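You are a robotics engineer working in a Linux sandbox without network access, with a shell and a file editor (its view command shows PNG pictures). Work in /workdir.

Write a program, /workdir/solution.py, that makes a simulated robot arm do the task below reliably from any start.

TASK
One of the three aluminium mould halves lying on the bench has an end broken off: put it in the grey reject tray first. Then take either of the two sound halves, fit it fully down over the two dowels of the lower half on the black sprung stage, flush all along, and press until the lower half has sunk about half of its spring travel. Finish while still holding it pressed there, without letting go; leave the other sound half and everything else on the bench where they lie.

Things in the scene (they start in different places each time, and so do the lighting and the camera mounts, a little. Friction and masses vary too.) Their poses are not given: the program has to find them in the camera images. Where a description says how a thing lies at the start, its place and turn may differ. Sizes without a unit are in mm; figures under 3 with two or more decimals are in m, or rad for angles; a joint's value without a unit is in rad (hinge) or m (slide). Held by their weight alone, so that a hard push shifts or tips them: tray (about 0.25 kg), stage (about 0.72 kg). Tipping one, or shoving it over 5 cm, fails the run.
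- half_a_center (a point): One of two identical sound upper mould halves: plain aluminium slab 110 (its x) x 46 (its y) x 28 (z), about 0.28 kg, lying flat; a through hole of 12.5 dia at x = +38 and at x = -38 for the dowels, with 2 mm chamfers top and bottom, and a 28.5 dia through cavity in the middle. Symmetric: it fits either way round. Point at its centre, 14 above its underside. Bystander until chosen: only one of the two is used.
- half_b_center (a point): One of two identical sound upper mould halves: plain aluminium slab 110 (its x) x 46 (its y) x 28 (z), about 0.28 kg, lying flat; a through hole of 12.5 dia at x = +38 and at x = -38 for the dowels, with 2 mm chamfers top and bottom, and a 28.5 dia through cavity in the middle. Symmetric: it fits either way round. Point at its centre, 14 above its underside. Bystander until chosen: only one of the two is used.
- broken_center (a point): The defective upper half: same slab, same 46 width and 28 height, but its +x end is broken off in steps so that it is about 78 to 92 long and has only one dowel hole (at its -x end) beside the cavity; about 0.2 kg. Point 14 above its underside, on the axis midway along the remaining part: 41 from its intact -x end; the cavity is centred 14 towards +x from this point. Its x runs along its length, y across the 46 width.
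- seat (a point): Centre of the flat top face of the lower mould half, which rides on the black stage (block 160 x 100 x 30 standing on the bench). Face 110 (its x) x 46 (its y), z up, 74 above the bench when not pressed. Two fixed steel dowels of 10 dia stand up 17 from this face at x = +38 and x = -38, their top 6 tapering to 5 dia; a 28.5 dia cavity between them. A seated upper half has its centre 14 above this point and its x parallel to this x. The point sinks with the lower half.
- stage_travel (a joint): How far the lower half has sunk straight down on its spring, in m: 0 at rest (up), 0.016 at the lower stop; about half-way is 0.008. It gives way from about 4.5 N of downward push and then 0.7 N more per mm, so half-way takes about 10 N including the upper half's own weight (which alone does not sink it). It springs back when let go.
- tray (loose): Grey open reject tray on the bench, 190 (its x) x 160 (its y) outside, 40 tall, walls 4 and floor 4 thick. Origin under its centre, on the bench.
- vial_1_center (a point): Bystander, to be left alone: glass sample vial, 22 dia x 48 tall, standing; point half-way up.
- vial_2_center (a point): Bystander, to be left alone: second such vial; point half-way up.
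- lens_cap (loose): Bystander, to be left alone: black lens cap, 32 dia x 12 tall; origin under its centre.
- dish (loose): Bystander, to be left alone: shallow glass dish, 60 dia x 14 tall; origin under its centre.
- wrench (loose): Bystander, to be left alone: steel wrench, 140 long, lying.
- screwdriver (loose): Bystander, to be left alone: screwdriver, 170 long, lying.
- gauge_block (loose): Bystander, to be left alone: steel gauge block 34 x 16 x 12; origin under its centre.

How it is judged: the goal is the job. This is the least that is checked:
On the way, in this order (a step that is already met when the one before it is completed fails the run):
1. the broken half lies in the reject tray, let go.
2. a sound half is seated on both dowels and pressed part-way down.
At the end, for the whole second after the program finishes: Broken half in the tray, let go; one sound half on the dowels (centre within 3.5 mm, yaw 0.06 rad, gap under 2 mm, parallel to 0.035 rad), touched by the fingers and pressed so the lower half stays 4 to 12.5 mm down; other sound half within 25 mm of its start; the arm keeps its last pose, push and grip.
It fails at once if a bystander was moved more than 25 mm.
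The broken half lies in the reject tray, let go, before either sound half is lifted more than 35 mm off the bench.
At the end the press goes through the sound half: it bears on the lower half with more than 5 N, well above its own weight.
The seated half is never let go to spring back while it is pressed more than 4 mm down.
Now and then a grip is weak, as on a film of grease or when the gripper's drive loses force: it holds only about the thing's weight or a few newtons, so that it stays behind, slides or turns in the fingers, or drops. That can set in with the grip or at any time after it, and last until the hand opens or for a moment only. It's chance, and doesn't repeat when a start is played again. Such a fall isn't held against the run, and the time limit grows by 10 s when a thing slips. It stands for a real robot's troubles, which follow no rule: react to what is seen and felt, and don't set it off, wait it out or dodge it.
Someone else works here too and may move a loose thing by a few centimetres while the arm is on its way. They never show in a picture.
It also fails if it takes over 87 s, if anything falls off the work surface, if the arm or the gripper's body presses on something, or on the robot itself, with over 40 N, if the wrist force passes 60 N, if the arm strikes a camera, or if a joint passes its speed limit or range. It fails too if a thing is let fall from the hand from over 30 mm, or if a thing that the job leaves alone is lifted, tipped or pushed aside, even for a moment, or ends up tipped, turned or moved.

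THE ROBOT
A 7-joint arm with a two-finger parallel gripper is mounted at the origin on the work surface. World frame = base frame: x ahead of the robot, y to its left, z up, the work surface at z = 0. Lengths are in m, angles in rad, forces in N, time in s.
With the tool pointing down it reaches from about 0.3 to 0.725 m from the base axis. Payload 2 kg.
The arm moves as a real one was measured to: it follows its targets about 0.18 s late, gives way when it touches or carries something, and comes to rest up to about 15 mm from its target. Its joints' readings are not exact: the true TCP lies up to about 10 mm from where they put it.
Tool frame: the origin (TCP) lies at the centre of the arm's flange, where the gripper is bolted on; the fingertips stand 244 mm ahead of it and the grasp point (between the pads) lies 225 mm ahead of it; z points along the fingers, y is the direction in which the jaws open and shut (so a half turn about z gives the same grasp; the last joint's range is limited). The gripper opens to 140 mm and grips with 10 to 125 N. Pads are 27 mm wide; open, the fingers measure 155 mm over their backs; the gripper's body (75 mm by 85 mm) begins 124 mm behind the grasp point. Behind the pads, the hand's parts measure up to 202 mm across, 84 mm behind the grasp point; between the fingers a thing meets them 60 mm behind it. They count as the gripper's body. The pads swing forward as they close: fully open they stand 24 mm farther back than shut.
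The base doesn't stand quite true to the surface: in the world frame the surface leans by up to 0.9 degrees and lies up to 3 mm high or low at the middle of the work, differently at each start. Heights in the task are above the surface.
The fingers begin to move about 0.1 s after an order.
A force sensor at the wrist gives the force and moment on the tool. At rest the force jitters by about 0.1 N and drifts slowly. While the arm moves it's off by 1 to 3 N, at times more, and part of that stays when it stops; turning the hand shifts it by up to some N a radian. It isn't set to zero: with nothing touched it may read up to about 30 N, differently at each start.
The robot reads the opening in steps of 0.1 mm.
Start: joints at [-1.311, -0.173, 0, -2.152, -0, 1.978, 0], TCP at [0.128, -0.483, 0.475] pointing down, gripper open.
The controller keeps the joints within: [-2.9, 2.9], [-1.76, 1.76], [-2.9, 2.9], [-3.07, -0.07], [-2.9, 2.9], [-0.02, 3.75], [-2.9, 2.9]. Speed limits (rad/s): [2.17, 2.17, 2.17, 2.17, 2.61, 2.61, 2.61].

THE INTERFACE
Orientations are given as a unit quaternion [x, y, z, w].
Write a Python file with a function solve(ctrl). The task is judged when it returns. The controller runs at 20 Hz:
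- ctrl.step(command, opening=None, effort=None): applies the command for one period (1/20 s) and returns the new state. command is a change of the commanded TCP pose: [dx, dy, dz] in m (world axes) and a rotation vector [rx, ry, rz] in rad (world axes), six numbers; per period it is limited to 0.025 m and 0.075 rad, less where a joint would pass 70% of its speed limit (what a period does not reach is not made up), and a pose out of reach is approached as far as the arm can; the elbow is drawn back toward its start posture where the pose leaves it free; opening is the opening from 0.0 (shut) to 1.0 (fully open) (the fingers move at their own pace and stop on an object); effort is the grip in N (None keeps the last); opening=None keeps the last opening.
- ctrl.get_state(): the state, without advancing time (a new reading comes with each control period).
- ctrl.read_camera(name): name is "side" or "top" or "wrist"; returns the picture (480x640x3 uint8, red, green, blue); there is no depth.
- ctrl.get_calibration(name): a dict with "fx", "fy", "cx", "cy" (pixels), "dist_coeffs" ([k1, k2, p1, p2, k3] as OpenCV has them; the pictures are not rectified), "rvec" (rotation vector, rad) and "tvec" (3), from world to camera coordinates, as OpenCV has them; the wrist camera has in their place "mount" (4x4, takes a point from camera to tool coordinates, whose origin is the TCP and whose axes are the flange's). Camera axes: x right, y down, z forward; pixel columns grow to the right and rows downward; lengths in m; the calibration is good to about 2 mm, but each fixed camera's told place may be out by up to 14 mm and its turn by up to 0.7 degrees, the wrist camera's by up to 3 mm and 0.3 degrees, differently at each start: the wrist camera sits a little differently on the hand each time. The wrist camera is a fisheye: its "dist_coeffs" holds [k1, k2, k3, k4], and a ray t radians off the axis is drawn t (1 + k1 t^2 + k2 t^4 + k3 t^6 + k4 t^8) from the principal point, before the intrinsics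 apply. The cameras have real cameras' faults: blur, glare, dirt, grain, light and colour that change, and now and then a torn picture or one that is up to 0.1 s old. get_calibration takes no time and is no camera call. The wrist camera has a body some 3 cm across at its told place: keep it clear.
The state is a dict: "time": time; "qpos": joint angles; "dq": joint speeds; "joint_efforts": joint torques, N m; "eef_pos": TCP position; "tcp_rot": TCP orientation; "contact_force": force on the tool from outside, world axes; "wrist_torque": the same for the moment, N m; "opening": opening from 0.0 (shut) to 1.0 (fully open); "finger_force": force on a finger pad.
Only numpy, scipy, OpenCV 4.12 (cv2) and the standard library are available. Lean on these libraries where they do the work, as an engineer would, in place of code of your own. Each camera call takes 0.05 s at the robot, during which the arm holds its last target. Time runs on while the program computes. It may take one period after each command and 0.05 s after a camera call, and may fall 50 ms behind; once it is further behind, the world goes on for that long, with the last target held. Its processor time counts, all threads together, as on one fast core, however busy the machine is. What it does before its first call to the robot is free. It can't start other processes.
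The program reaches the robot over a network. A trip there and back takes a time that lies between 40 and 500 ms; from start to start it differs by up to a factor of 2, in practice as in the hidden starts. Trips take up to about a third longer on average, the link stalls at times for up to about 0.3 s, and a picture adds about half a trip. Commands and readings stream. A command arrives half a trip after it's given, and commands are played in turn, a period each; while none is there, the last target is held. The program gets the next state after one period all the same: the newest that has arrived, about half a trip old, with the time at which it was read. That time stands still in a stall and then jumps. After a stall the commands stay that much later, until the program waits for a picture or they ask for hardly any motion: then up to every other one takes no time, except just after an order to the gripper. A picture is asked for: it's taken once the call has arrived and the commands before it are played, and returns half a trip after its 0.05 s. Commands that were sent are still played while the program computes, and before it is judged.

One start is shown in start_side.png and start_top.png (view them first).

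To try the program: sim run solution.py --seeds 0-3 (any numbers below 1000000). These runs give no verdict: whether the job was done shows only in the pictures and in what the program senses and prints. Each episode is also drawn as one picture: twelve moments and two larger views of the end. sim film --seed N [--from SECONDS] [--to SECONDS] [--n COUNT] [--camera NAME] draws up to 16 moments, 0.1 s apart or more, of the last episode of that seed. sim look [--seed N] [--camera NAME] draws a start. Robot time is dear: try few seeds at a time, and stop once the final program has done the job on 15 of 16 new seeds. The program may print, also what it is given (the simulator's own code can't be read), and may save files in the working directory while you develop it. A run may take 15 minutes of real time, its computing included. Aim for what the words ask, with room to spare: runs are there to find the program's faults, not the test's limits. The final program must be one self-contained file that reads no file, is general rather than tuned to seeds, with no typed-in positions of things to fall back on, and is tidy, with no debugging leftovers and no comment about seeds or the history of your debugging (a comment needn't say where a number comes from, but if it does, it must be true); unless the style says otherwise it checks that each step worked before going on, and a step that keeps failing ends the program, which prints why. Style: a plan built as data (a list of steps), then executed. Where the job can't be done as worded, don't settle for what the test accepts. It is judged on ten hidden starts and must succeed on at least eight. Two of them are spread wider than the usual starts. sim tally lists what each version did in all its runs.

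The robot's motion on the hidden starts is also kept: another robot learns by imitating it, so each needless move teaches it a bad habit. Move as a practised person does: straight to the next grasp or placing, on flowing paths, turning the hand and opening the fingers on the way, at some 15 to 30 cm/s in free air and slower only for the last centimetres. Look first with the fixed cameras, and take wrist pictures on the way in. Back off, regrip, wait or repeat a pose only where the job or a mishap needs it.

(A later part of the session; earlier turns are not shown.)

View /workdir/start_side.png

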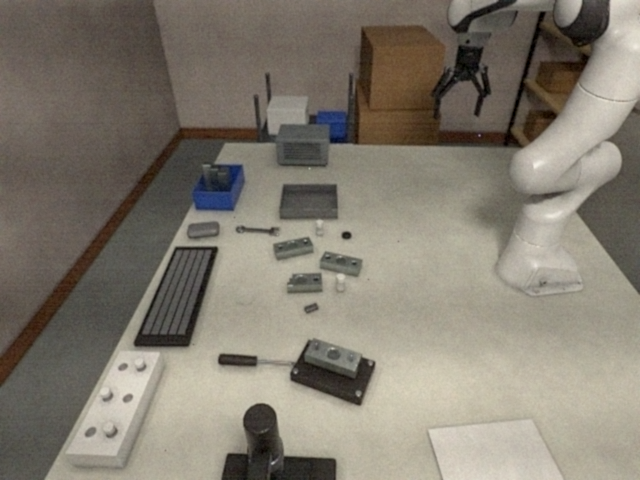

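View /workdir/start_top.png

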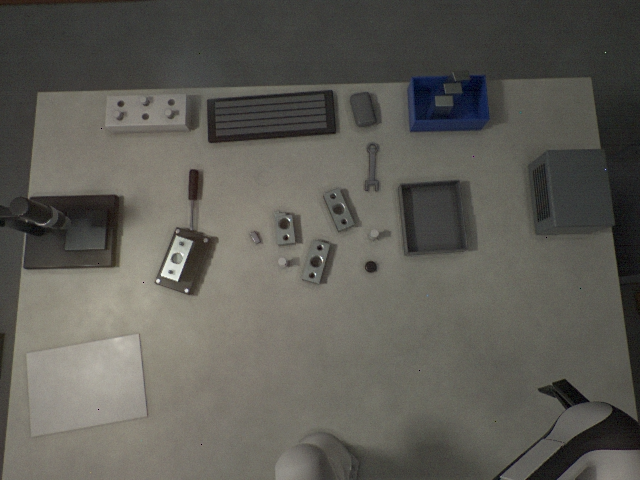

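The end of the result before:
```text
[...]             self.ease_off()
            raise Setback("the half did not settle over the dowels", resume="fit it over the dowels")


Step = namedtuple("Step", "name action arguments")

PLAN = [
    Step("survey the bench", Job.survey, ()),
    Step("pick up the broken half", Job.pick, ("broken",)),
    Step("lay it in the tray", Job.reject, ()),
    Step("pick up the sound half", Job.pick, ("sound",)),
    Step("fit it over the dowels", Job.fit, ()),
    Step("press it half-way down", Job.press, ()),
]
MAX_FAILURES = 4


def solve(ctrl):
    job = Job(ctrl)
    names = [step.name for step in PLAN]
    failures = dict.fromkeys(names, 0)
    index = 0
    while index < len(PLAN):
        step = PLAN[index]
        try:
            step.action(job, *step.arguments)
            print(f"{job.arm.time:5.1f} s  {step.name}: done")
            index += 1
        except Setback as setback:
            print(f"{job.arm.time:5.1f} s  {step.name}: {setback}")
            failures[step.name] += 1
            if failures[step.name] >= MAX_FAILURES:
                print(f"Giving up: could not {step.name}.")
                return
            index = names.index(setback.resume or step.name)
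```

```bash
cd /workdir; sim run solution.py --seeds 100-107 | grep -v ': done'
```

```text
seed 100: ran (27.72 s, 0.43 s of it while the program computed)
  peaks (forces smoothed over 0.04 s; joint_speed as a share of its limit): {'wrist_N': 8.13, 'joint_speed': 0.39}
  printed:
    Seated 1.7 mm off centre and held down with 10.0 N, about 7.8 mm of travel.
seed 101: ran (31.46 s, 0.92 s of it while the program computed)
  peaks (forces smoothed over 0.04 s; joint_speed as a share of its limit): {'wrist_N': 10.06, 'joint_speed': 0.45}
  printed:
      7.4 s  lay it in the tray: the broken half slipped out of the hand
    Seated 1.2 mm off centre and held down with 10.0 N, about 7.8 mm of travel.
seed 102: ran (28.52 s, 0.71 s of it while the program computed)
  peaks (forces smoothed over 0.04 s; joint_speed as a share of its limit): {'wrist_N': 9.43, 'joint_speed': 0.42}; upsets: ['broken was moved 26 mm at 2.9 s']
  printed:
    Seated 0.7 mm off centre and held down with 9.9 N, about 7.7 mm of travel.
seed 103: ran (28.16 s, 0.68 s of it while the program computed)
  peaks (forces smoothed over 0.04 s; joint_speed as a share of its limit): {'wrist_N': 8.65, 'joint_speed': 0.35}; upsets: ['broken was moved 18 mm at 2.9 s']
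  printed:
    Seated 1.7 mm off centre and held down with 10.2 N, about 8.1 mm of travel.
seed 104: ran (27.42 s, 0.53 s of it while the program computed)
  peaks (forces smoothed over 0.04 s; joint_speed as a share of its limit): {'wrist_N': 8.81, 'joint_speed': 0.43}
  printed:
    Seated 0.8 mm off centre and held down with 10.6 N, about 8.7 mm of travel.
seed 105: ran (31.51 s, 0.72 s of it while the program computed)
  peaks (forces smoothed over 0.04 s; joint_speed as a share of its limit): {'wrist_N': 7.39, 'joint_speed': 0.42}; upsets: ['broken was moved 29 mm at 3.5 s']
  printed:
    Seated 2.3 mm off centre and held down with 9.8 N, about 7.6 mm of travel.
seed 106: ran (26.94 s, 0.45 s of it while the program computed)
  peaks (forces smoothed over 0.04 s; joint_speed as a share of its limit): {'wrist_N': 8.22, 'joint_speed': 0.4}
  printed:
    Seated 0.6 mm off centre and held down with 10.1 N, about 8.1 mm of travel.
seed 107: ran (27.51 s, 0.62 s of it while the program computed)
  peaks (forces smoothed over 0.04 s; joint_speed as a share of its limit): {'wrist_N': 8.72, 'joint_speed': 0.41}
  printed:
    Seated 0.2 mm off centre and held down with 9.9 N, about 7.8 mm of travel.
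seed 100 drawn, picture: /workdir/pics/film_53_100.png
seed 101 drawn, picture: /workdir/pics/film_53_101.png
seed 102 drawn, picture: /workdir/pics/film_53_102.png
seed 103 drawn, picture: /workdir/pics/film_53_103.png
seed 104 drawn, picture: /workdir/pics/film_53_104.png
seed 105 drawn, picture: /workdir/pics/film_53_105.png
seed 106 drawn, picture: /workdir/pics/film_53_106.png
seed 107 drawn, picture: /workdir/pics/film_53_107.png
8 run
```

```bash
cd /workdir && sim run solution.py --seeds 108-115 2>&1 | tail -150; sim tally | tail -30
```

```bash
cd /workdir && cat solution.py
```

```text
seed 108: ran (28.32 s, 0.62 s of it while the program computed)
  peaks (forces smoothed over 0.04 s; joint_speed as a share of its limit): {'wrist_N': 9.5, 'joint_speed': 0.42}; upsets: ['broken was moved 27 mm at 3.4 s']
  printed:
      0.3 s  survey the bench: done
      7.1 s  pick up the broken half: done
     12.3 s  lay it in the tray: done
     17.9 s  pick up the sound half: done
     23.6 s  fit it over the dowels: done
    Seated 1.0 mm off centre and held down with 9.4 N, about 7.0 mm of travel.
     26.8 s  press it half-way down: done
seed 109: ran (27.87 s, 0.57 s of it while the program computed)
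  peaks (forces smoothed over 0.04 s; joint_speed as a share of its limit): {'wrist_N': 10.9, 'joint_speed': 0.4}
  printed:
      0.3 s  survey the bench: done
      6.8 s  pick up the broken half: done
     12.1 s  lay it in the tray: done
     17.5 s  pick up the sound half: done
     23.0 s  fit it over the dowels: done
    Seated 1.0 mm off centre and held down with 10.2 N, about 8.2 mm of travel.
     26.4 s  press it half-way down: done
seed 110: ran (29.35 s, 0.69 s of it while the program computed)
  peaks (forces smoothed over 0.04 s; joint_speed as a share of its limit): {'wrist_N': 10.5, 'joint_speed': 0.3}
  printed:
      0.3 s  survey the bench: done
      7.3 s  pick up the broken half: done
     12.7 s  lay it in the tray: done
     18.6 s  pick up the sound half: done
     23.9 s  fit it over the dowels: done
    Seated 0.9 mm off centre and held down with 10.1 N, about 8.0 mm of travel.
     27.6 s  press it half-way down: done
seed 111: ran (32.27 s, 0.59 s of it while the program computed)
  peaks (forces smoothed over 0.04 s; joint_speed as a share of its limit): {'wrist_N': 10.75, 'joint_speed': 0.39}
  printed:
      0.2 s  survey the bench: done
      6.2 s  pick up the broken half: done
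     10.7 s  lay it in the tray: done
     15.8 s  pick up the sound half: done
     21.0 s  fit it over the dowels: done
     27.9 s  press it half-way down: the half slid in the fingers
    Seated 1.7 mm off centre and held down with 9.5 N, about 7.2 mm of travel.
     30.8 s  press it half-way down: done
seed 112: ran (28.65 s, 0.57 s of it while the program computed)
  peaks (forces smoothed over 0.04 s; joint_speed as a share of its limit): {'wrist_N': 9.6, 'joint_speed': 0.5}
  printed:
      0.2 s  survey the bench: done
      7.0 s  pick up the broken half: done
     12.1 s  lay it in the tray: done
     18.3 s  pick up the sound half: done
     23.8 s  fit it over the dowels: done
    Seated 1.1 mm off centre and held down with 9.8 N, about 7.5 mm of travel.
     27.2 s  press it half-way down: done
seed 113: ran (27.25 s, 0.57 s of it while the program computed)
  peaks (forces smoothed over 0.04 s; joint_speed as a share of its limit): {'wrist_N': 11.12, 'joint_speed': 0.49}
  printed:
      0.2 s  survey the bench: done
      6.4 s  pick up the broken half: done
     11.0 s  lay it in the tray: done
     16.6 s  pick up the sound half: done
     22.2 s  fit it over the dowels: done
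    Seated 1.5 mm off centre and held down with 10.0 N, about 7.8 mm of travel.
     25.8 s  press it half-way down: done
seed 114: ran (27.52 s, 0.63 s of it while the program computed)
  peaks (forces smoothed over 0.04 s; joint_speed as a share of its limit): {'wrist_N': 11.17, 'joint_speed': 0.44}
  printed:
      0.3 s  survey the bench: done
      7.0 s  pick up the broken half: done
     11.6 s  lay it in the tray: done
     16.5 s  pick up the sound half: done
     22.4 s  fit it over the dowels: done
    Seated 0.7 mm off centre and held down with 10.0 N, about 7.9 mm of travel.
     26.0 s  press it half-way down: done
seed 115: ran (27.02 s, 0.53 s of it while the program computed)
  peaks (forces smoothed over 0.04 s; joint_speed as a share of its limit): {'wrist_N': 9.63, 'joint_speed': 0.34}
  printed:
      0.3 s  survey the bench: done
      6.6 s  pick up the broken half: done
     11.7 s  lay it in the tray: done
     17.4 s  pick up the sound half: done
     22.0 s  fit it over the dowels: done
    Seated 0.3 mm off centre and held down with 10.2 N, about 8.1 mm of travel.
     25.5 s  press it half-way down: done
seed 108 drawn, picture: /workdir/pics/film_61_108.png
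seed 109 drawn, picture: /workdir/pics/film_61_109.png
seed 110 drawn, picture: /workdir/pics/film_61_110.png
seed 111 drawn, picture: /workdir/pics/film_61_111.png
seed 112 drawn, picture: /workdir/pics/film_61_112.png
seed 113 drawn, picture: /workdir/pics/film_61_113.png
seed 114 drawn, picture: /workdir/pics/film_61_114.png
seed 115 drawn, picture: /workdir/pics/film_61_115.png
8 run
version 1, cap.py: 2 runs, on seeds 0-1; peak wrist force 0 N, highest fall 0 mm, largest shift of a thing to be left alone 0 mm
version 2, cap.py: 10 runs, on seeds 2-11; peak wrist force 0 N, highest fall 0 mm, largest shift of a thing to be left alone 0 mm
version 3, probe.py: 2 runs, on seeds 0-1; peak wrist force 2 N, highest fall 0 mm, largest shift of a thing to be left alone 0 mm
version 4, dev.py: 4 runs, on seeds 2-5; peak wrist force 0 N, highest fall 0 mm, largest shift of a thing to be left alone 0 mm
version 5, dev.py: 2 runs, on seeds 2-3; peak wrist force 11 N, highest fall 0 mm, largest shift of a thing to be left alone 0 mm
version 6, dev.py: 3 runs, on seeds 1-2,5; peak wrist force 2 N, highest fall 0 mm, largest shift of a thing to be left alone 0 mm
version 7, dev.py: 2 runs, on seeds 2-3; peak wrist force 11 N, highest fall 0 mm, largest shift of a thing to be left alone 0 mm
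version 8, dev.py: 4 runs, on seeds 2-5; peak wrist force 10 N, highest fall 0 mm, largest shift of a thing to be left alone 0 mm
version 9, dev.py: 8 runs, on seeds 6-13; peak wrist force 11 N, highest fall 0 mm, largest shift of a thing to be left alone 0 mm
version 10, dev.py: 8 runs, on seeds 6-13; peak wrist force 11 N, highest fall 79 mm, largest shift of a thing to be left alone 37 mm
version 11, solution.py as it stands: 16 runs, on seeds 100-115; peak wrist force 11 N, highest fall 0 mm, largest shift of a thing to be left alone 0 mm
```

```text
"""Reject the broken mould half, then seat a sound one on the sprung lower half and press it.

The top camera gives rough places; a wrist picture on the way in gives exact ones.
Poses are 4x4 frames with z up. The hand's frame lies between the fingertips, a half's
under its cavity, the tray's and the stage's on the bench under their centres.
"""
import copy
from collections import namedtuple

import cv2
import numpy as np
from scipy.ndimage import uniform_filter1d
from scipy.spatial.transform import Rotation

cv2.setNumThreads(1)

PERIOD = 0.05
DEG = np.pi / 180

# Hand
TIP_REACH = 0.2425          # flange to fingertips when they hold a half
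STROKE = 0.140
OPEN_WIDTH = 0.072
GRIP_FORCE = 50.0
GRIP_HEIGHT = {"broken": 0.007, "sound": 0.010}     # fingertips above the half's underside
WRIST_RANGE = 2.3           # the part of the last joint's range that is planned with

# Arm
LINKS = [(0, 0.333, 0), (0, 0, -90), (0, 0.316, 90), (0.0825, 0, 90), (-0.0825, 0.384, -90), (0, 0, 90),
         (0.088, 0, 90)]    # modified Denavit-Hartenberg a, d and alpha (degrees)
FLANGE = 0.107
JOINT_OFFSETS = np.array([0, 0, 0, 0, 0.022, -0.010, -0.013])       # true angle less reading
JOINT_STIFFNESS = np.diag([40.0, 30, 50, 25, 35, 25, 10])
TOOL_STIFFNESS = np.diag([750.0, 750, 750, 15, 15, 15])
JOINT_FRICTION = np.array([0.5, 1.1, 0.5, 1.55, 0.7, 0.25, 0.45])   # N m
JOINT_BIAS = np.array([0, -0.4, 0, -0.2, 0.15, 0.08, -0.13])        # N m
ELBOW_RETURN = 0.3          # the rate at which the controller draws the elbow back, 1/s
PUSH_STIFFNESS = 850.0      # of the hand against an upward push, N/m

# Things
HALF_WIDTH, HALF_HEIGHT = 0.046, 0.028
WEIGHT = {"broken": 2.0, "sound": 2.75}
BROKEN_BALANCE = -0.014     # the broken half's middle, from its cavity
TRAY_FLOOR = 0.004
SEAT_HEIGHT = 0.074
DOWEL_HEIGHT = 0.017
SPRING_PRELOAD, SPRING_RATE = 4.5, 700.0
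HALF_TRAVEL = 0.008
PRESS_FORCE = SPRING_PRELOAD + SPRING_RATE * HALF_TRAVEL

# Motion
CRUISE_HEIGHT = 0.125       # of the fingertips; a held half then clears the dowels
CRUISE_SPEED = 0.27
ACCELERATION = 0.6
PATH_METRIC = np.array([1, 1, 1, 0.4, 0.4, 0.22])   # metres of path per unit of each coordinate


class Setback(Exception):
    """A step did not work. `resume` names the step to go on from, if not the same one."""

    def __init__(self, why, resume=None):
        super().__init__(why)
        self.resume = resume


# ---------------------------------------------------------------- geometry

def turn2(angle):
    return np.array([[np.cos(angle), -np.sin(angle)], [np.sin(angle), np.cos(angle)]])


def frame(x=0.0, y=0.0, z=0.0, rx=0.0, ry=0.0, yaw=0.0):
    """The frame of six coordinates: place, tilt about the world's x and y, and heading."""
    pose = np.eye(4)
    pose[:2, :2] = turn2(yaw)
    pose[:3, :3] = cv2.Rodrigues(np.array([rx, ry, 0.0]))[0] @ pose[:3, :3]
    pose[:3, 3] = x, y, z
    return pose


def coords(pose, near_yaw=0.0):
    """The inverse of frame(), with the heading taken within half a turn of near_yaw."""
    up = pose[:3, 2]
    tilt = np.array([-up[1], up[0]]) / np.sinc(np.arccos(min(up[2], 1.0)) / np.pi)
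    level = frame(rx=tilt[0], ry=tilt[1])[:3, :3].T @ pose[:3, :3]
    yaw = np.arctan2(level[1, 0], level[0, 0])
    return np.r_[pose[:3, 3], tilt, near_yaw + (yaw - near_yaw + np.pi) % (2 * np.pi) - np.pi]


def carry(pose, points):
    return points @ pose[:3, :3].T + pose[:3, 3]


def at_height(place, z):
    return np.r_[place[:2], z, place[3:]]


def levelled(place):
    return place * [1, 1, 1, 0, 0, 1]


def on_bench(place):
    return place * [1, 1, 0, 0, 0, 1]


def bearing(place):
    return np.arctan2(place[1], place[0])


def heading_at(place, current, limit=WRIST_RANGE):
    """Of the headings along a thing, the one nearest `current` that the wrist reaches there."""
    options = place[5] + np.pi * np.arange(-4, 5)
    options = options[abs(options - bearing(place)) < limit]
    return options[np.argmin(abs(options - current))]


HAND_IN_TOOL = frame(z=TIP_REACH) @ np.diag([1.0, -1.0, -1.0, 1.0])


# ---------------------------------------------------------------- vision
# An outline is a table of edge points: x, y, z, outward normal (x, y), polarity, weight.
# Polarity is +1 where the outside is brighter, -1 where it is darker, 0 where either may be.
# The builders take millimetres.

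def line(a, b, z, polarity=0, weight=1.0):
    a, b = np.array(a, float), np.array(b, float)
    length = np.linalg.norm(b - a)
    n = int(length / 2)
    along = (b - a) / length
    points = a + np.outer((np.arange(n) + 0.5) / n, b - a)
    return np.c_[points / 1e3, np.tile([z / 1e3, along[1], -along[0], polarity, weight], (n, 1))]


def chain(corners, z, polarity=0, weight=1.0):
    return np.vstack([line(a, b, z, polarity, weight) for a, b in zip(corners, corners[1:])])


def box(length, width, z, polarity=0, weight=1.0):
    x, y = length / 2, width / 2
    return chain([(-x, -y), (x, -y), (x, y), (-x, y), (-x, -y)], z, polarity, weight)


def ring(x, y, diameter, z, polarity=0, weight=1.0):
    n = int(np.pi * diameter / 2)
    angles = np.arange(n) * 2 * np.pi / n
    normals = np.c_[np.cos(angles), np.sin(angles)]
    return np.c_[([x, y] + normals * diameter / 2) / 1e3, np.full(n, z / 1e3), normals,
                 np.tile([polarity, weight], (n, 1))]


CAVITY = ring(0, 0, 29.5, 27, 1, 1.5)
BROKEN = np.vstack([chain([(18, 23), (-55, 23), (-55, -23), (18, -23)], 27), CAVITY,
                    ring(-38, 0, 14, 27, 1, 2)])
FAR_END = np.vstack([chain([(38, -23), (55, -23), (55, 23), (38, 23)], 27), ring(38, 0, 14, 27, 1, 2)])
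SOUND = np.vstack([BROKEN, FAR_END, line((18, -23), (38, -23), 27), line((38, 23), (18, 23), 27)])
LOWER_HALF = np.vstack([box(108.2, 46.4, 74, -1), ring(0, 0, 29.5, 74, 1, 0.5)])
STAGE_BLOCK = np.vstack([box(158.6, 98.7, 28, 1, 0.7)]
                        + [ring(x, y, 12, 31, -1) for x in (-70, 70) for y in (-40, 40)])
STAGE = np.vstack([LOWER_HALF, STAGE_BLOCK])
TRAY = box(190, 160, 40, 1)
VIAL = ring(0, 0, 22, 48, -1)
LENS_CAP = ring(0, 0, 32, 12, 1)
ON_ITS_SIDE = chain([(20, 14), (-55, 14), (-55, -14), (20, -14)], 45)
HALVES = {"broken": BROKEN, "sound": SOUND}
FOOT = {"broken": chain([(18, 23), (-55, 23), (-55, -23), (18, -23)], 0), "sound": box(110, 46, 0)}
# In the hand, the pads hide the middle of the sides and anything may show through the holes.
HELD = SOUND[(abs(SOUND[:, 0]) > 0.018) | (abs(SOUND[:, 1]) < 0.022)] * [1, 1, 1, 1, 1, 0, 1]

Match = namedtuple("Match", "place score")


class View:
    """A picture and the camera that took it. `hand` is the hand's frame, for the wrist camera."""

    def __init__(self, picture, calibration, hand=None):
        self.grey = cv2.cvtColor(picture, cv2.COLOR_RGB2GRAY).astype(np.float32) + 12
        self.log_grey = np.log(self.grey)
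        self.calibration, self.hand = calibration, hand
        if hand is None:
            self.to_camera = frame(*calibration["tvec"])
            self.to_camera[:3, :3] = cv2.Rodrigues(np.array(calibration["rvec"], float))[0]
        else:
            self.to_camera = np.linalg.inv(hand @ np.linalg.inv(HAND_IN_TOOL) @ calibration["mount"])

    def relative_to(self, pose):
        """The same view, with places reckoned in another frame."""
        view = copy.copy(self)
        view.to_camera = self.to_camera @ pose
        return view

    def project(self, points):
        cal, k = self.calibration, self.calibration["dist_coeffs"]
        x, y, z = np.moveaxis(carry(self.to_camera, points), -1, 0)
        radius = np.hypot(x, y) + 1e-9
        if self.hand is None:
            scale = np.polyval([k[4], k[1], k[0], 1], (radius / z) ** 2) / z
        else:
            angle = np.arctan2(radius, z)
            scale = angle * np.polyval([k[3], k[2], k[1], k[0], 1], angle ** 2) / radius
        return np.stack([cal["fx"] * x * scale + cal["cx"], cal["fy"] * y * scale + cal["cy"]], -1)

    def edge_field(self, corner, size, z, cell):
        """Edge directions on a grid in the plane at height z: signed, then unsigned."""
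        x, y = np.meshgrid(corner[0] + cell * np.arange(size[0]), corner[1] + cell * np.arange(size[1]))
        pixels = self.project(np.dstack([x, y, np.full_like(x, z)])).astype(np.float32)
        row, col = size[1] // 2, size[0] // 2
        blur = np.clip(0.6 * np.linalg.norm(pixels[row, col] - pixels[row, col + 1]), 0.6, 5)
        flat = cv2.remap(cv2.GaussianBlur(self.log_grey, (0, 0), blur), pixels, None,
                         cv2.INTER_LINEAR, borderMode=cv2.BORDER_REPLICATE)
        gx, gy = cv2.Sobel(flat, -1, 1, 0), cv2.Sobel(flat, -1, 0, 1)
        strength = np.hypot(gx, gy)
        strength = np.hypot(strength, 0.1 + 2 * np.median(strength))
        gx, gy = gx / strength, gy / strength
        return np.array([gx, gy, gx * gx - gy * gy, 2 * gx * gy], np.float32)

    def search(self, outline, centre, reach, yaws, cell, z=0.0, count=1, apart=0.02):
        """The best level placings of an outline within `reach` of `centre`, best first."""
        centre = np.asarray(centre[:2])
        margin = int(np.hypot(outline[:, 0], outline[:, 1]).max() / cell) + 2
        span = np.ceil(np.broadcast_to(reach, 2) / cell).astype(int)
        outline = outline[::max(1, int(cell / 0.002))]
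        scores = np.zeros((len(yaws), 2 * span[1] + 1, 2 * span[0] + 1), np.float32)
        for level in np.unique(outline[:, 2]):
            edges = outline[outline[:, 2] == level]
            field = self.edge_field(centre - (span + margin) * cell, 2 * (span + margin) + 1, z + level, cell)
            windows = np.lib.stride_tricks.sliding_window_view(field, scores.shape[1:], (1, 2))
            windows = windows.transpose(1, 2, 0, 3, 4)
            signed = edges[:, 5] * edges[:, 6] / 2
            unsigned = edges[:, 6] - abs(signed)
            for score, yaw in zip(scores, yaws):
                col, row = np.round(turn2(yaw) @ edges[:, :2].T / cell + margin).astype(int)
                nx, ny = turn2(yaw) @ edges[:, 3:5].T
                wanted = np.c_[signed * nx, signed * ny, unsigned * (nx * nx - ny * ny), unsigned * 2 * nx * ny]
                score += np.tensordot(wanted.astype(np.float32), windows[row, col], 2)
        best, best_yaw = scores.max(0) / float(outline[:, 6].sum()), scores.argmax(0)
        matches = []
        for _ in range(count):
            row, col = np.unravel_index(best.argmax(), best.shape)
            place = np.r_[centre + ([col, row] - span) * cell, z, 0, 0, yaws[best_yaw[row, col]]]
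            matches.append(Match(place, float(best[row, col])))
            cv2.circle(best, (int(col), int(row)), int(apart / cell), -1, -1)
        return matches

    def facing(self, outline, place):
        """The edge points whose side of the thing is plainly turned to the camera."""
        camera = np.linalg.inv(self.to_camera @ frame(*place))[:2, 3]
        return outline[((camera - outline[:, :2]) * outline[:, 3:5]).sum(1) > 0.012]

    def refine(self, outline, place, spread):
        """Fit an outline to the picture's edges. `spread` is how far each coordinate may stray.

        A seventh unknown is the distance, in pixels, by which bright areas bleed into dark ones.
        The score is the share of the outline that found its edge.
        """
        smooth = cv2.GaussianBlur(self.grey, (0, 0), 0.7)
        points, normals = outline[:, :3], np.c_[outline[:, 3:5], np.zeros(len(outline))]
        prior = np.diag(1 / np.square(np.r_[spread, 0.7]))
        change = np.zeros(7)

        def drawn(change, shift=0.0):
            return self.project(carry(frame(*(place + change[:6])), points + shift))

        for reach in (5, 4, 3, 2, 2):
            pixels = drawn(change)
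            along = drawn(change, 1e-3 * np.cross([0, 0, 1], normals)) - pixels
            along /= np.linalg.norm(along, axis=1, keepdims=True)
            across = np.c_[-along[:, 1], along[:, 0]]
            across *= np.sign(((drawn(change, 1e-3 * normals) - pixels) * across).sum(1))[:, None]
            offsets = np.arange(-reach - 1, reach + 1.01, 0.25)
            rays = pixels[:, None] + offsets[:, None] * across[:, None]
            profile = sum(cv2.remap(smooth, (rays + k * along[:, None]).astype(np.float32), None,
                                    cv2.INTER_CUBIC, borderMode=cv2.BORDER_REPLICATE) for k in (-1, 0, 1))
            slope = (profile[:, 6:] - profile[:, :-6]) / profile.mean(1, keepdims=True)
            rise = np.where(outline[:, 5:6] == 0, abs(slope), slope * outline[:, 5:6])
            peaks = np.where((rise[:, 1:-1] >= rise[:, 2:]) & (rise[:, 1:-1] >= rise[:, :-2]),
                             rise[:, 1:-1], 0).clip(0)
            offsets = offsets[4:-4]
            pick = (peaks * np.exp(-0.5 * (offsets / reach) ** 2)).argmax(1)
            rows = np.arange(len(pick))
            weight = outline[:, 6] * peaks[rows, pick] ** 2 / (peaks[rows, pick] ** 2 + 0.05 ** 2)
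            bleed = -np.tanh(slope[rows, pick + 1] / 0.15)
            jacobian = np.column_stack([((drawn(change + e) - pixels) * across).sum(1) / 1e-5
                                        for e in 1e-5 * np.eye(7)[:6]] + [bleed])
            error = bleed * change[6] - offsets[pick]
            step = np.zeros(7)
            for _ in range(4):
                robust = weight / (1 + ((error + jacobian @ step) / (0.3 * reach)) ** 2) / 1.5 ** 2
                step = -np.linalg.solve(jacobian.T @ (robust[:, None] * jacobian) + prior,
                                        jacobian.T @ (robust * error) + prior @ change)
            change += step
        found = weight[abs(error + jacobian @ step) < 1.2].sum() / outline[:, 6].sum()
        return Match(place + change[:6], float(found))


def best_of(matches):
    return max(matches, key=lambda match: match.score)


def distance(a, b):
    return np.linalg.norm(a[:2] - b[:2])


def find_halves(view, centre, reach, stage, z=0.0, tries=8, least=0.48):
    """All halves around `centre`, as (match, wholeness of the end that may be broken off)."""
    halves = []
    for cavity in view.search(CAVITY, centre, reach, [0], 0.002, z, count=tries):
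        if z < SEAT_HEIGHT and distance(cavity.place, stage) < 0.06:
            continue
        half = view.search(BROKEN, cavity.place, 0.002, np.arange(0, 360, 4) * DEG, 0.002, z)[0]
        if half.score > least:
            far_end = view.search(FAR_END, half.place, 0.002, half.place[5] + np.array([-2, 0, 2]) * DEG, 0.002, z)
            halves.append((half, far_end[0].score / half.score))
    return sorted(halves, key=lambda half: -half[0].score)


def find_on_bench(view):
    """Rough places of everything that matters, from the top camera, searching all of the arm's reach."""
    centre, reach = np.array([0.52, 0.0]), (0.27, 0.52)
    stage = view.search(LOWER_HALF, centre, reach, np.arange(-90, 90, 10) * DEG, 0.006, count=3, apart=0.05)
    stage = best_of(view.search(STAGE, m.place, 0.01, m.place[5] + np.arange(-10, 11, 2) * DEG, 0.002)[0]
                    for m in stage)
< truncated lines 322-647 >
...                 [0.01, 0.01, 0.005, 0.005, 0.005, 0.1], FOOT[kind]).place
        # One apparent size is a rough guide to height, so they are pooled with the bench's nominal level.
        self.bench_levels.append(place[2])
        return at_height(levelled(place), self.bench_level())

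    def bench_level(self):
        return np.sum(self.bench_levels) / (len(self.bench_levels) + 0.6)

    def locate_half(self, kind):
        fallen = kind in self.dropped
        height = CRUISE_HEIGHT + (0.06 if fallen and distance(self.places[kind], self.places["stage"]) < 0.15 else 0)
        view, match = self.look_from_above(kind, height, 0.14 if fallen else 0.085)
        if match is not None and distance(match.place, self.places[kind]) > 0.06:
            self.places[kind] = match.place
            view, match = self.look_from_above(kind, height, 0.04)
        if match is None:
            self.search_widely(kind)
            raise Setback(f"the {kind} half was not where it was expected")
        place = self.measure_half(kind, view, match.place)
        self.sighted(kind, place)
        return view

    def locate_tray(self, view):
        match = find_near(view, TRAY, on_bench(self.places["tray"]), 0.075, np.r_[-15:16:3, 75:106:3] * DEG,
                          [0.01, 0.01, 0.003, 0.01, 0.01, 0.1])
        if match.score < 0.3:
            raise Setback("cannot see the tray")
        self.sighted("tray", match.place)

    def pass_if_in_tray(self, view, half, outline, margin):
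        """Go on to the sound half if the broken one has fallen right inside the tray."""
        if distance(half, self.places["tray"]) > 0.11 or half[2] > 0.02 or half[3:5].any():
            return
        self.locate_tray(view)
        edge = carry(np.linalg.inv(frame(*self.places["tray"])) @ frame(*half), outline[:, :3])
        if (abs(edge[:, :2]) < TRAY[:, :2].max(0) - margin).all():
            self.places["broken"] = half
            raise Setback("it has fallen into the tray", resume="pick up the sound half")

    # -- gripping

    def lost_grip(self):
        return self.arm.width < HALF_WIDTH - 0.01

    def close(self):
        arm = self.arm
        for _ in range(3):
            arm.hold(3, width=0.0, effort=GRIP_FORCE)
            arm.hold(30, stop=lambda: arm.width < HALF_WIDTH + 0.002 or arm.squeeze > GRIP_FORCE / 2)
            firm = arm.hold(8, stop=lambda: arm.squeeze > GRIP_FORCE / 2)
            across_sides = abs(arm.width - HALF_WIDTH) < 0.005
            if firm and across_sides:
                self.gripped_at = arm.place
                return
            self.release()
            if not across_sides:
                break
        raise Setback("the fingers did not get a firm hold of the half's sides")

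    def release(self):
        arm = self.arm
        arm.load = 0.0
        if not arm.hold(30, width=OPEN_WIDTH, stop=lambda: arm.width > HALF_WIDTH + 0.008):
            raise Setback("the fingers did not open")

    def check_grip(self, kind):
        if self.lost_grip():
            arm = self.arm
            arm.load = 0.0
            self.dropped.add(kind)
            self.places[kind] = on_bench(arm.place)
            raise Setback(f"the {kind} half slipped out of the hand", resume=f"pick up the {kind} half")

    def bring(self, kind, target, settle):
        """Carry the held half to a place and take a wrist picture there."""
        arm = self.arm
        arm.load = -WEIGHT[kind]
        if not arm.travel(target, stop=self.lost_grip):
            arm.hold(settle, stop=self.lost_grip)
        self.check_grip(kind)
        return arm.look("wrist")

    def lower_onto(self, kind, target):
        """Lower the held half until it rests on something. Returns how far above the target that is."""
        arm = self.arm
        hanging = arm.wrench(2)[2]

        def halt(force):
            return lambda: arm.wrench(2)[2] - hanging > force or self.lost_grip()

        resting = halt(WEIGHT[kind] + 0.5)
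        if not arm.descend(at_height(target, target[2] - 0.001), 0.025, 0.05, stop=halt(8)):
            arm.hold(arm.lag + 4, stop=lambda: resting() or arm.place[2] < target[2] + 0.001)
        self.check_grip(kind)
        return arm.place[2] - target[2]

    # -- the steps

    def pick(self, kind):
        arm = self.arm
        view = self.locate_half(kind)
        if kind == "broken" and kind in self.dropped:
            self.pass_if_in_tray(view, self.places[kind], BROKEN, margin=-0.005)
        grasp = self.grasp_place(kind, limit=WRIST_RANGE + 0.45)
        free = arm.wrench(2)[2]

        def bumped():
            return arm.wrench(2)[2] - free > 6

        def arrived():
            return arm.place[2] < grasp[2] + 0.004 and arm.on_goal(0.003)

        if not arm.descend(grasp, 0.035, 0.055, stop=bumped):
            arm.hold(arm.lag + 6, trimming=True, stop=lambda: bumped() or arrived())
        if bumped():
            if arm.place[2] > grasp[2] + 0.012:
                raise Setback("the fingers met something on the way down")
            arm.shift_height(arm.place[2] + 0.005, 0.05)
        self.close()
        if kind == "sound" and self.vacated is None:
            self.vacated = levelled(arm.place)
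        half = np.r_[self.places[kind][:5], heading_at(self.places[kind], arm.place[5], np.inf)]
        self.held = coords(np.linalg.inv(frame(*arm.place)) @ frame(*half)) * [1, 0, 1, 0, 1, 0]

    def reject(self):
        arm, tray = self.arm, self.places["tray"]
        yaw = (arm.goal[5] + heading_at(self.places["sound"], arm.goal[5])) / 2
        yaw = np.clip(yaw, bearing(tray) - WRIST_RANGE, bearing(tray) + WRIST_RANGE)
        self.locate_tray(self.bring("broken", np.r_[tray[:2], CRUISE_HEIGHT, 0, 0, yaw], settle=0))
        down = np.r_[self.places["tray"][:2], self.bench_level() + TRAY_FLOOR - self.held[2], 0, 0, yaw]
        if self.lower_onto("broken", down) > 0.024:
            raise Setback("it came to rest above the tray's floor")
        self.release()
        self.places["broken"] = on_bench(down)

    def put_back(self):
        """Lay the sound half down where it was first taken, to take it afresh."""
        self.arm.travel(at_height(self.vacated, CRUISE_HEIGHT + 0.02))
        self.lower_onto("sound", self.vacated)
        self.release()
        self.places["sound"] = on_bench(self.vacated)
        raise Setback("the half has shifted too far in the fingers", resume="pick up the sound half")

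    def line_up(self):
        """Stop a little past the stage, so that the camera sees it beside the held half, and aim."""
        arm, stage = self.arm, self.places["stage"]
        yaw = heading_at(stage, arm.goal[5])
        if "stage" not in self.top_errors:
            stage = stage + np.r_[np.median(list(self.top_errors.values()), 0), 0, 0, 0, 0]
        vantage = np.r_[stage[:2] + 0.045 * turn2(yaw)[:, 0], CRUISE_HEIGHT + 0.018, 0, 0, yaw]
        view = self.bring("sound", vantage, settle=5)
        seen = find_near(view, STAGE, on_bench(stage), 0.07, np.arange(-15, 16, 3) * DEG,
                         [0.01, 0.01, 0.01, 0.012, 0.012, 0.1])
        if seen.score < 0.4:
            raise Setback("cannot see the stage")
        self.sighted("stage", seen.place)
        if distance(seen.place, stage) > 0.035:
            raise Setback("the stage was not where it was expected")

        stage = seen.place
        if not self.places["sound"][3:5].any():     # it lay flat, and so as level as the stage does
            as_it_lay = np.r_[self.gripped_at[:3], stage[3:5], self.gripped_at[5]]
            self.held[4] = coords(np.linalg.inv(frame(*self.gripped_at)) @ frame(*as_it_lay))[4]
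        held = find_in_hand(view, self.held)
        self.check_grip("sound")
        if held.score < 0.35 or abs(held.place[4]) > 0.25 or not -0.023 < held.place[2] < 0:
            self.put_back()
        self.held = held.place
        on_seat = frame(*stage) @ frame(z=SEAT_HEIGHT, yaw=heading_at(stage, yaw, np.inf) - stage[5])
        self.seated = coords(on_seat @ np.linalg.inv(frame(*self.held)), yaw)

    def fit(self):
        """Come down to just above the dowels, and go on only once the hand is where it should be."""
        arm = self.arm
        self.line_up()
        self.hanging = arm.wrench(2)
        tips = self.seated[2] + DOWEL_HEIGHT
        if not arm.descend(at_height(self.seated, tips + 0.014), 0.012, 0.02, stop=self.lost_grip):
            in_free_air = arm.wrench(10)
            if abs(in_free_air[2] - self.hanging[2]) < 1.5:
                self.hanging = in_free_air
            for _ in range(90):
                if self.lost_grip() or arm.goal[2] < tips - 0.002 or self.contact(3)[0][2] > 1.5:
                    break
                speed = 0.02 if arm.on_goal(0.0025) else 0.012 if arm.goal[2] > tips + 0.008 else 0.002
                arm.step(at_height(arm.goal, arm.goal[2] - speed * PERIOD), trimming=True)
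        self.check_grip("sound")

    def contact(self, periods):
        """The force on the held half from the lower half, and its moment about the half's centre."""
        wrench = self.arm.wrench(periods) - self.hanging
        lever = frame(*self.arm.place)[:3, :3] @ (self.held[:3] - [0, 0, TIP_REACH])
        return wrench[:3], wrench[3:] - np.cross(lever, wrench[:3])

    def first_touch(self, periods):
        """Where the half met the spring, above the seat, going by the hand's height and the force."""
        return self.arm.place[2] + spring_travel(self.contact(periods)[0][2]) - self.seated[2]

    def bear_down(self):
        """Push until the spring is half-way down, yielding sideways and in tilt so the faces come flush.

        The travel is judged both by the force and by the way the hand has gone since the force set in.
        """
        arm = self.arm
        share = PUSH_STIFFNESS / (PUSH_STIFFNESS + SPRING_RATE)     # of the command's way, taken by the spring
        across = turn2(arm.goal[5])[:, 1]
        onset, steady = arm.place[2], 0
        for _ in range(200):
            force, moment = self.contact(3)
            self.check_grip("sound")
            if force[2] < SPRING_PRELOAD - 1.5:
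                onset = arm.place[2]
            travel = (force[2] - SPRING_PRELOAD) / SPRING_RATE
            unexplained = onset - arm.place[2] - max(travel, 0)
            began_on_face = onset - self.seated[2] < 0.008
            if self.first_touch(3) < -0.007 or began_on_face and unexplained > 0.005:
                return "slipping"
            if force[2] > PRESS_FORCE - 1.5 and self.first_touch(3) > 0.009:
                return "caught"
            if began_on_face:
                travel += np.clip(unexplained, -0.002, 0.002) / 2
            on_its_way = arm.history[-arm.lag - 3][0][2] - arm.goal[2]
            missing = (HALF_TRAVEL + 0.0004 - travel) / share - on_its_way
            change = np.r_[0, 0, -np.clip(4 * missing, -0.01 * (travel > HALF_TRAVEL + 0.001), 0.02), 0, 0, 0]
            if force[2] > 2.5:
                change[:2] = 0.001 * beyond(force[:2], 0.8)
                change[3:5] = 0.07 * beyond(moment[:2] @ across, 0.15) * across
                arm.load += 0.3 * (force[2] - WEIGHT["sound"] - arm.load)
            arm.step(arm.goal + PERIOD * change)
            force, moment = self.contact(6)
            pressure_centre = -moment[:2] @ across / max(force[2], 1)
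            flush = abs(pressure_centre) < 0.035
            there = -0.0007 < travel - HALF_TRAVEL < 0.0015 and abs(missing) < 0.003
            steady = steady + 1 if there and flush else 0
            if steady >= 3:
                return "pressed"
        return "unsettled"

    def ease_off(self):
        """Let the lower half rise gently to its rest."""
        arm = self.arm
        force = self.contact(3)[0][2]
        arm.load = 0.0
        arm.shift_height(arm.place[2] + spring_travel(force) + 0.002, 0.03)
        arm.hold(arm.lag + 2)

    def regrip(self):
        """Take a fresh hold of the half where it lies on the lower half."""
        arm = self.arm
        self.ease_off()
        self.release()
        underside = self.seated[2] + self.held[2]
        self.held[2] = -GRIP_HEIGHT["sound"] - 0.002
        self.seated[2] = underside - self.held[2]
        arm.shift_height(self.seated[2], 0.05)
        arm.hold(arm.lag + 2)
        self.hanging = arm.wrench(3) - [0, 0, WEIGHT["sound"], 0, 0, 0]
        self.close()

    def inspect(self):
        """Check in a wrist picture that the half lies on the lower half, and that it takes the press."""
        view, stage = self.arm.look("wrist"), self.places["stage"]
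        held = find_in_hand(view, self.held).place
        block = view.search(STAGE_BLOCK, stage, 0.015, [stage[5]], 0.001, stage[2])[0].place
        block = view.refine(STAGE_BLOCK, np.r_[block[:3], stage[3:]], [0.01, 0.01, 0.003, 0.001, 0.001, 0.03]).place
        on_stage = coords(np.linalg.inv(frame(*block)) @ view.hand @ frame(*held))
        off_centre = np.hypot(*on_stage[:2])
        if off_centre > 0.004 or on_stage[2] > SEAT_HEIGHT + 0.002 or np.hypot(*on_stage[3:5]) > 0.1:
            return "caught"
        self.arm.hold(2)
        force = self.contact(3)[0][2]
        if held[2] > max(-0.003, self.held[2] + 0.003) or abs(force - PRESS_FORCE) > 2:
            return "slipping"
        print(f"Seated {off_centre * 1e3:.1f} mm off centre and held down with {force:.1f} N, "
              f"about {spring_travel(force) * 1e3:.1f} mm of travel.")
        return "pressed"

    def press(self):
        outcome = self.bear_down()
        if outcome == "pressed":
            outcome = self.inspect()
        if outcome == "slipping":
            self.regrip()
            raise Setback("the half slid in the fingers")
        if outcome != "pressed":
            self.ease_off()
            raise Setback("the half did not settle over the dowels", resume="fit it over the dowels")


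Step = namedtuple("Step", "name action arguments")

PLAN = [
    Step("survey the bench", Job.survey, ()),
    Step("pick up the broken half", Job.pick, ("broken",)),
    Step("lay it in the tray", Job.reject, ()),
    Step("pick up the sound half", Job.pick, ("sound",)),
    Step("fit it over the dowels", Job.fit, ()),
    Step("press it half-way down", Job.press, ()),
]
MAX_FAILURES = 4


def solve(ctrl):
    job = Job(ctrl)
    names = [step.name for step in PLAN]
    failures = dict.fromkeys(names, 0)
    index = 0
    while index < len(PLAN):
        step = PLAN[index]
        try:
            step.action(job, *step.arguments)
            print(f"{job.arm.time:5.1f} s  {step.name}: done")
            index += 1
        except Setback as setback:
            print(f"{job.arm.time:5.1f} s  {step.name}: {setback}")
            failures[step.name] += 1
            if failures[step.name] >= MAX_FAILURES:
                print(f"Giving up: could not {step.name}.")
                return
            index = names.index(setback.resume or step.name)
```

View /workdir/pics/film_61_111.png

```bash
cd /workdir && python -c "
import cv2;print(cv2.imread('pics/film_61_111.png').shape)"
```

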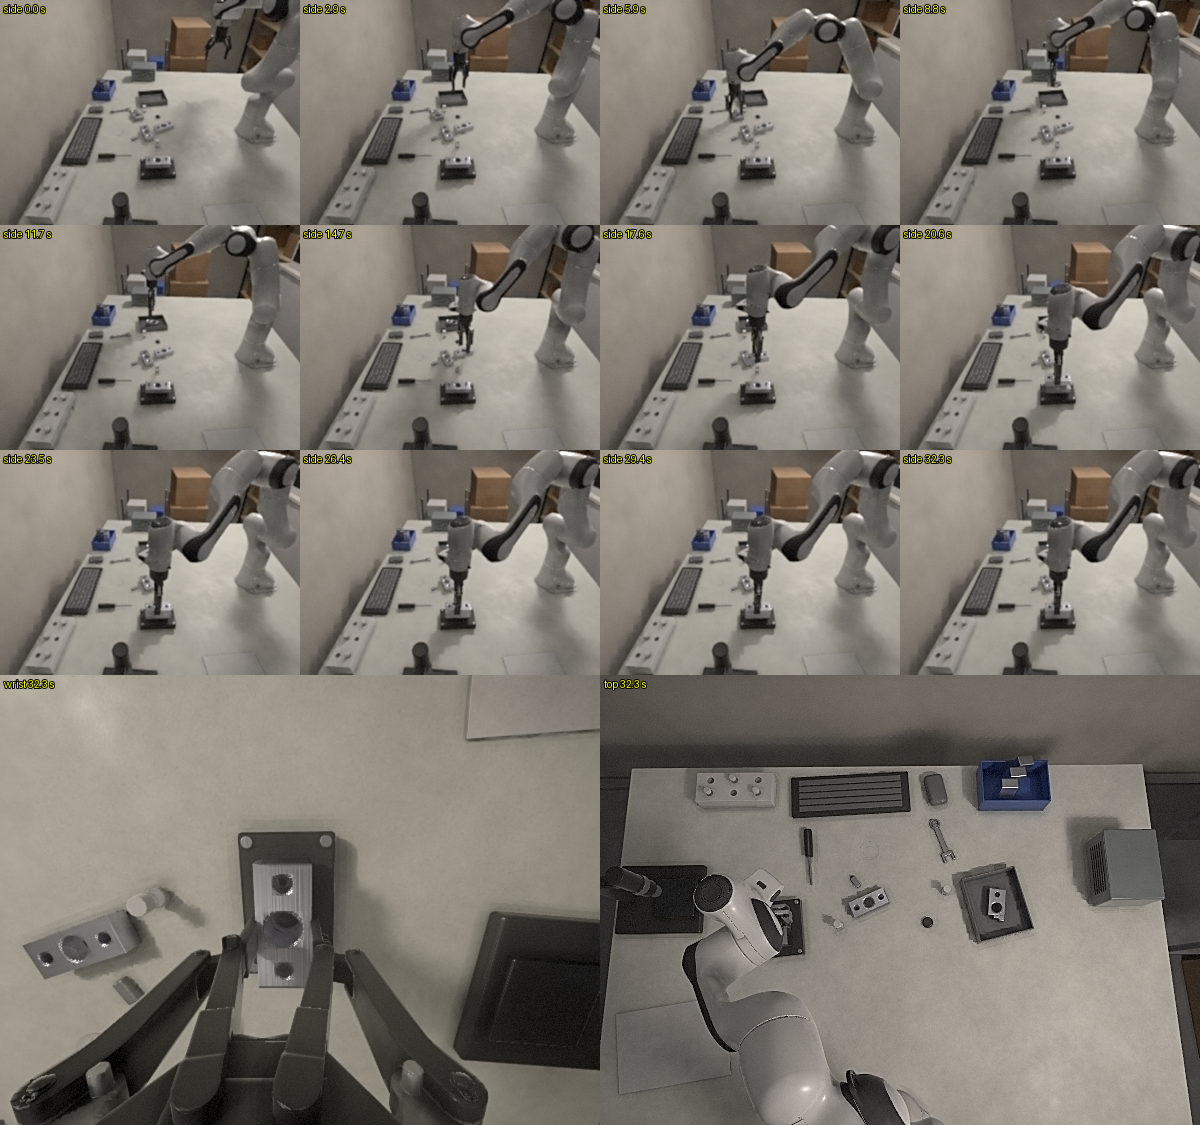

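```text
(1125, 1200, 3)
```

```bash
cd /workdir && python -c "
import cv2,glob,numpy as np
for name,seeds in (('a',range(100,108)),('b',range(108,116))):
    t=[]
    for s in seeds:
        im=cv2.imread(glob.glob(f'pics/film_*_{s}.png')[0])[675:]
        w=im[110:370,170:410]; top=cv2.resize(im[60:350,640:1130],(440,260))
        x=np.hstack([w,top]); cv2.putText(x,str(s),(4,20),0,0.7,(0,255,255),2); t.append(x)
    cv2.imwrite(f'end_{name}.png',np.vstack([np.hstack(t[i:i+2]) for i in range(0,8,2)]))
"
```

View /workdir/end_a.png

View /workdir/end_b.png

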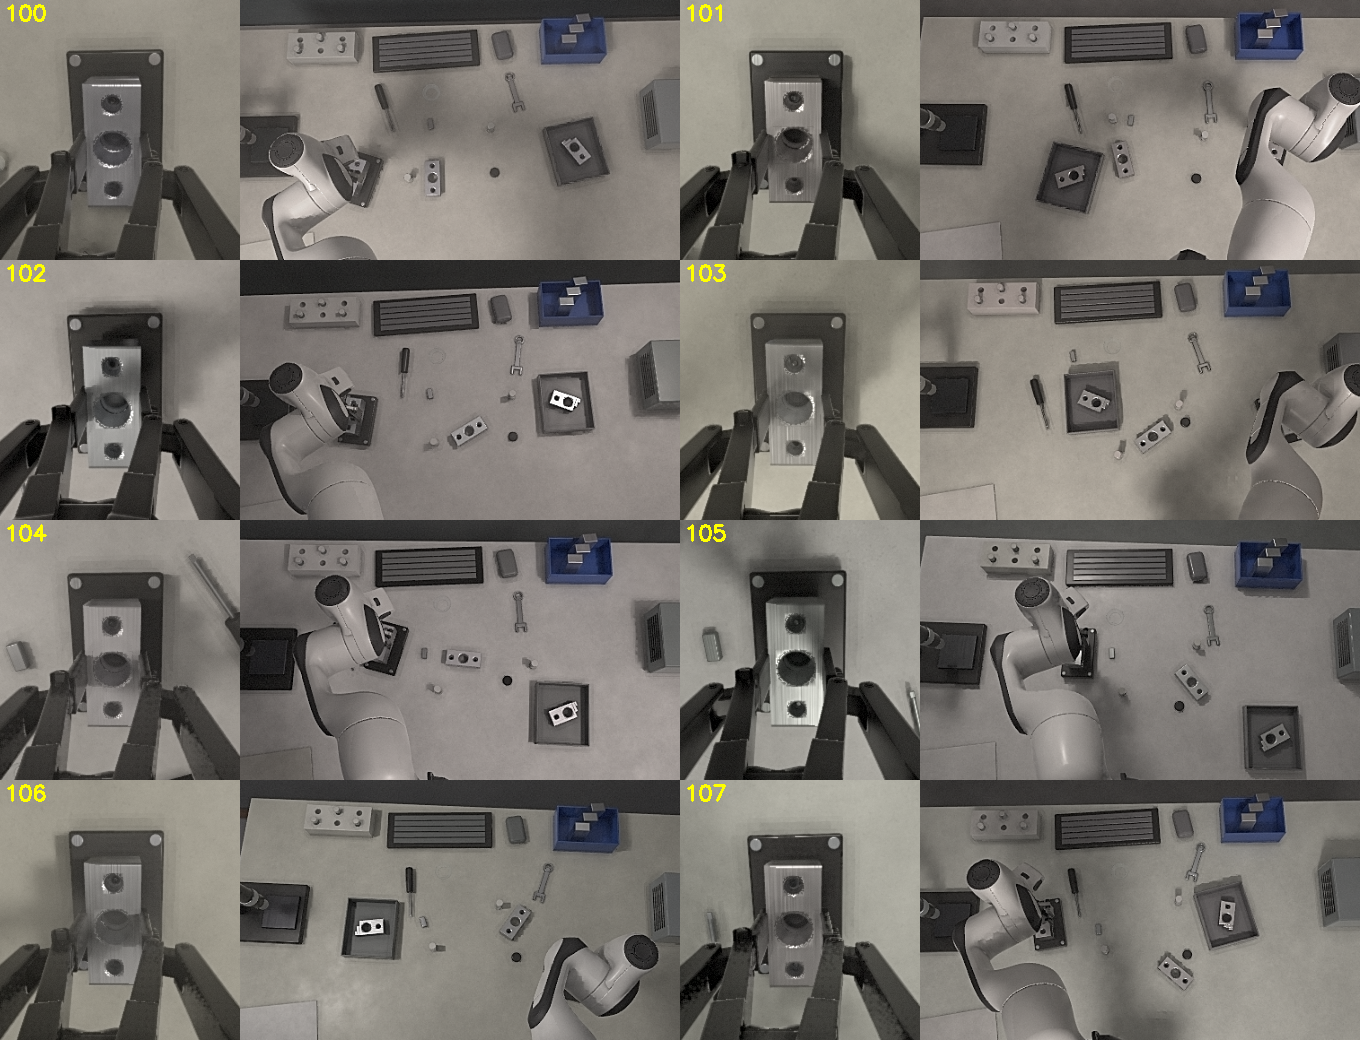

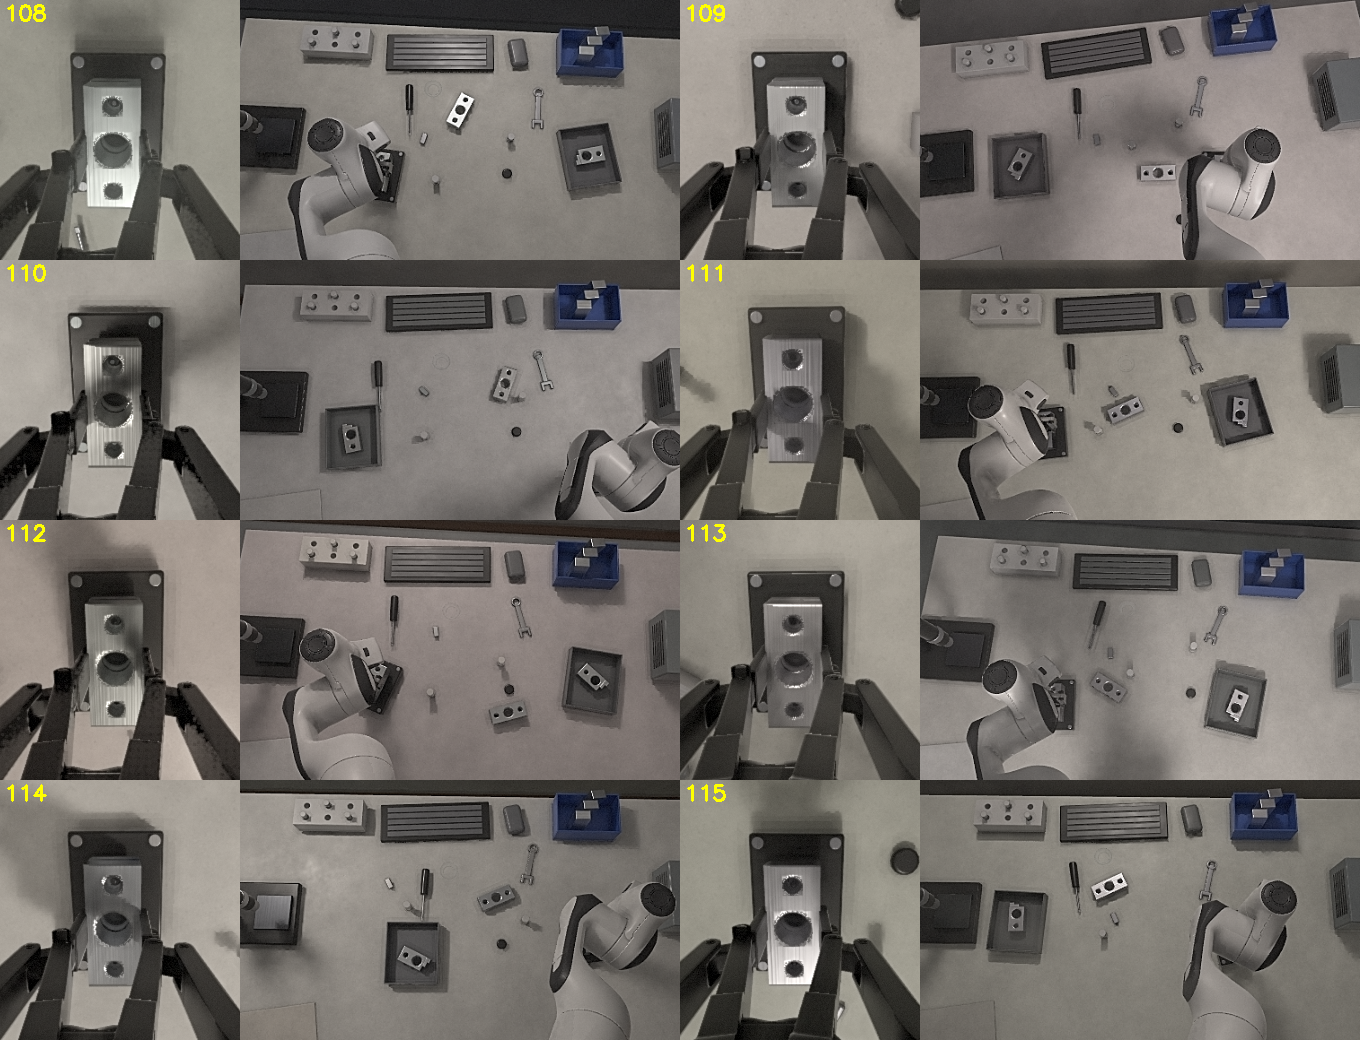

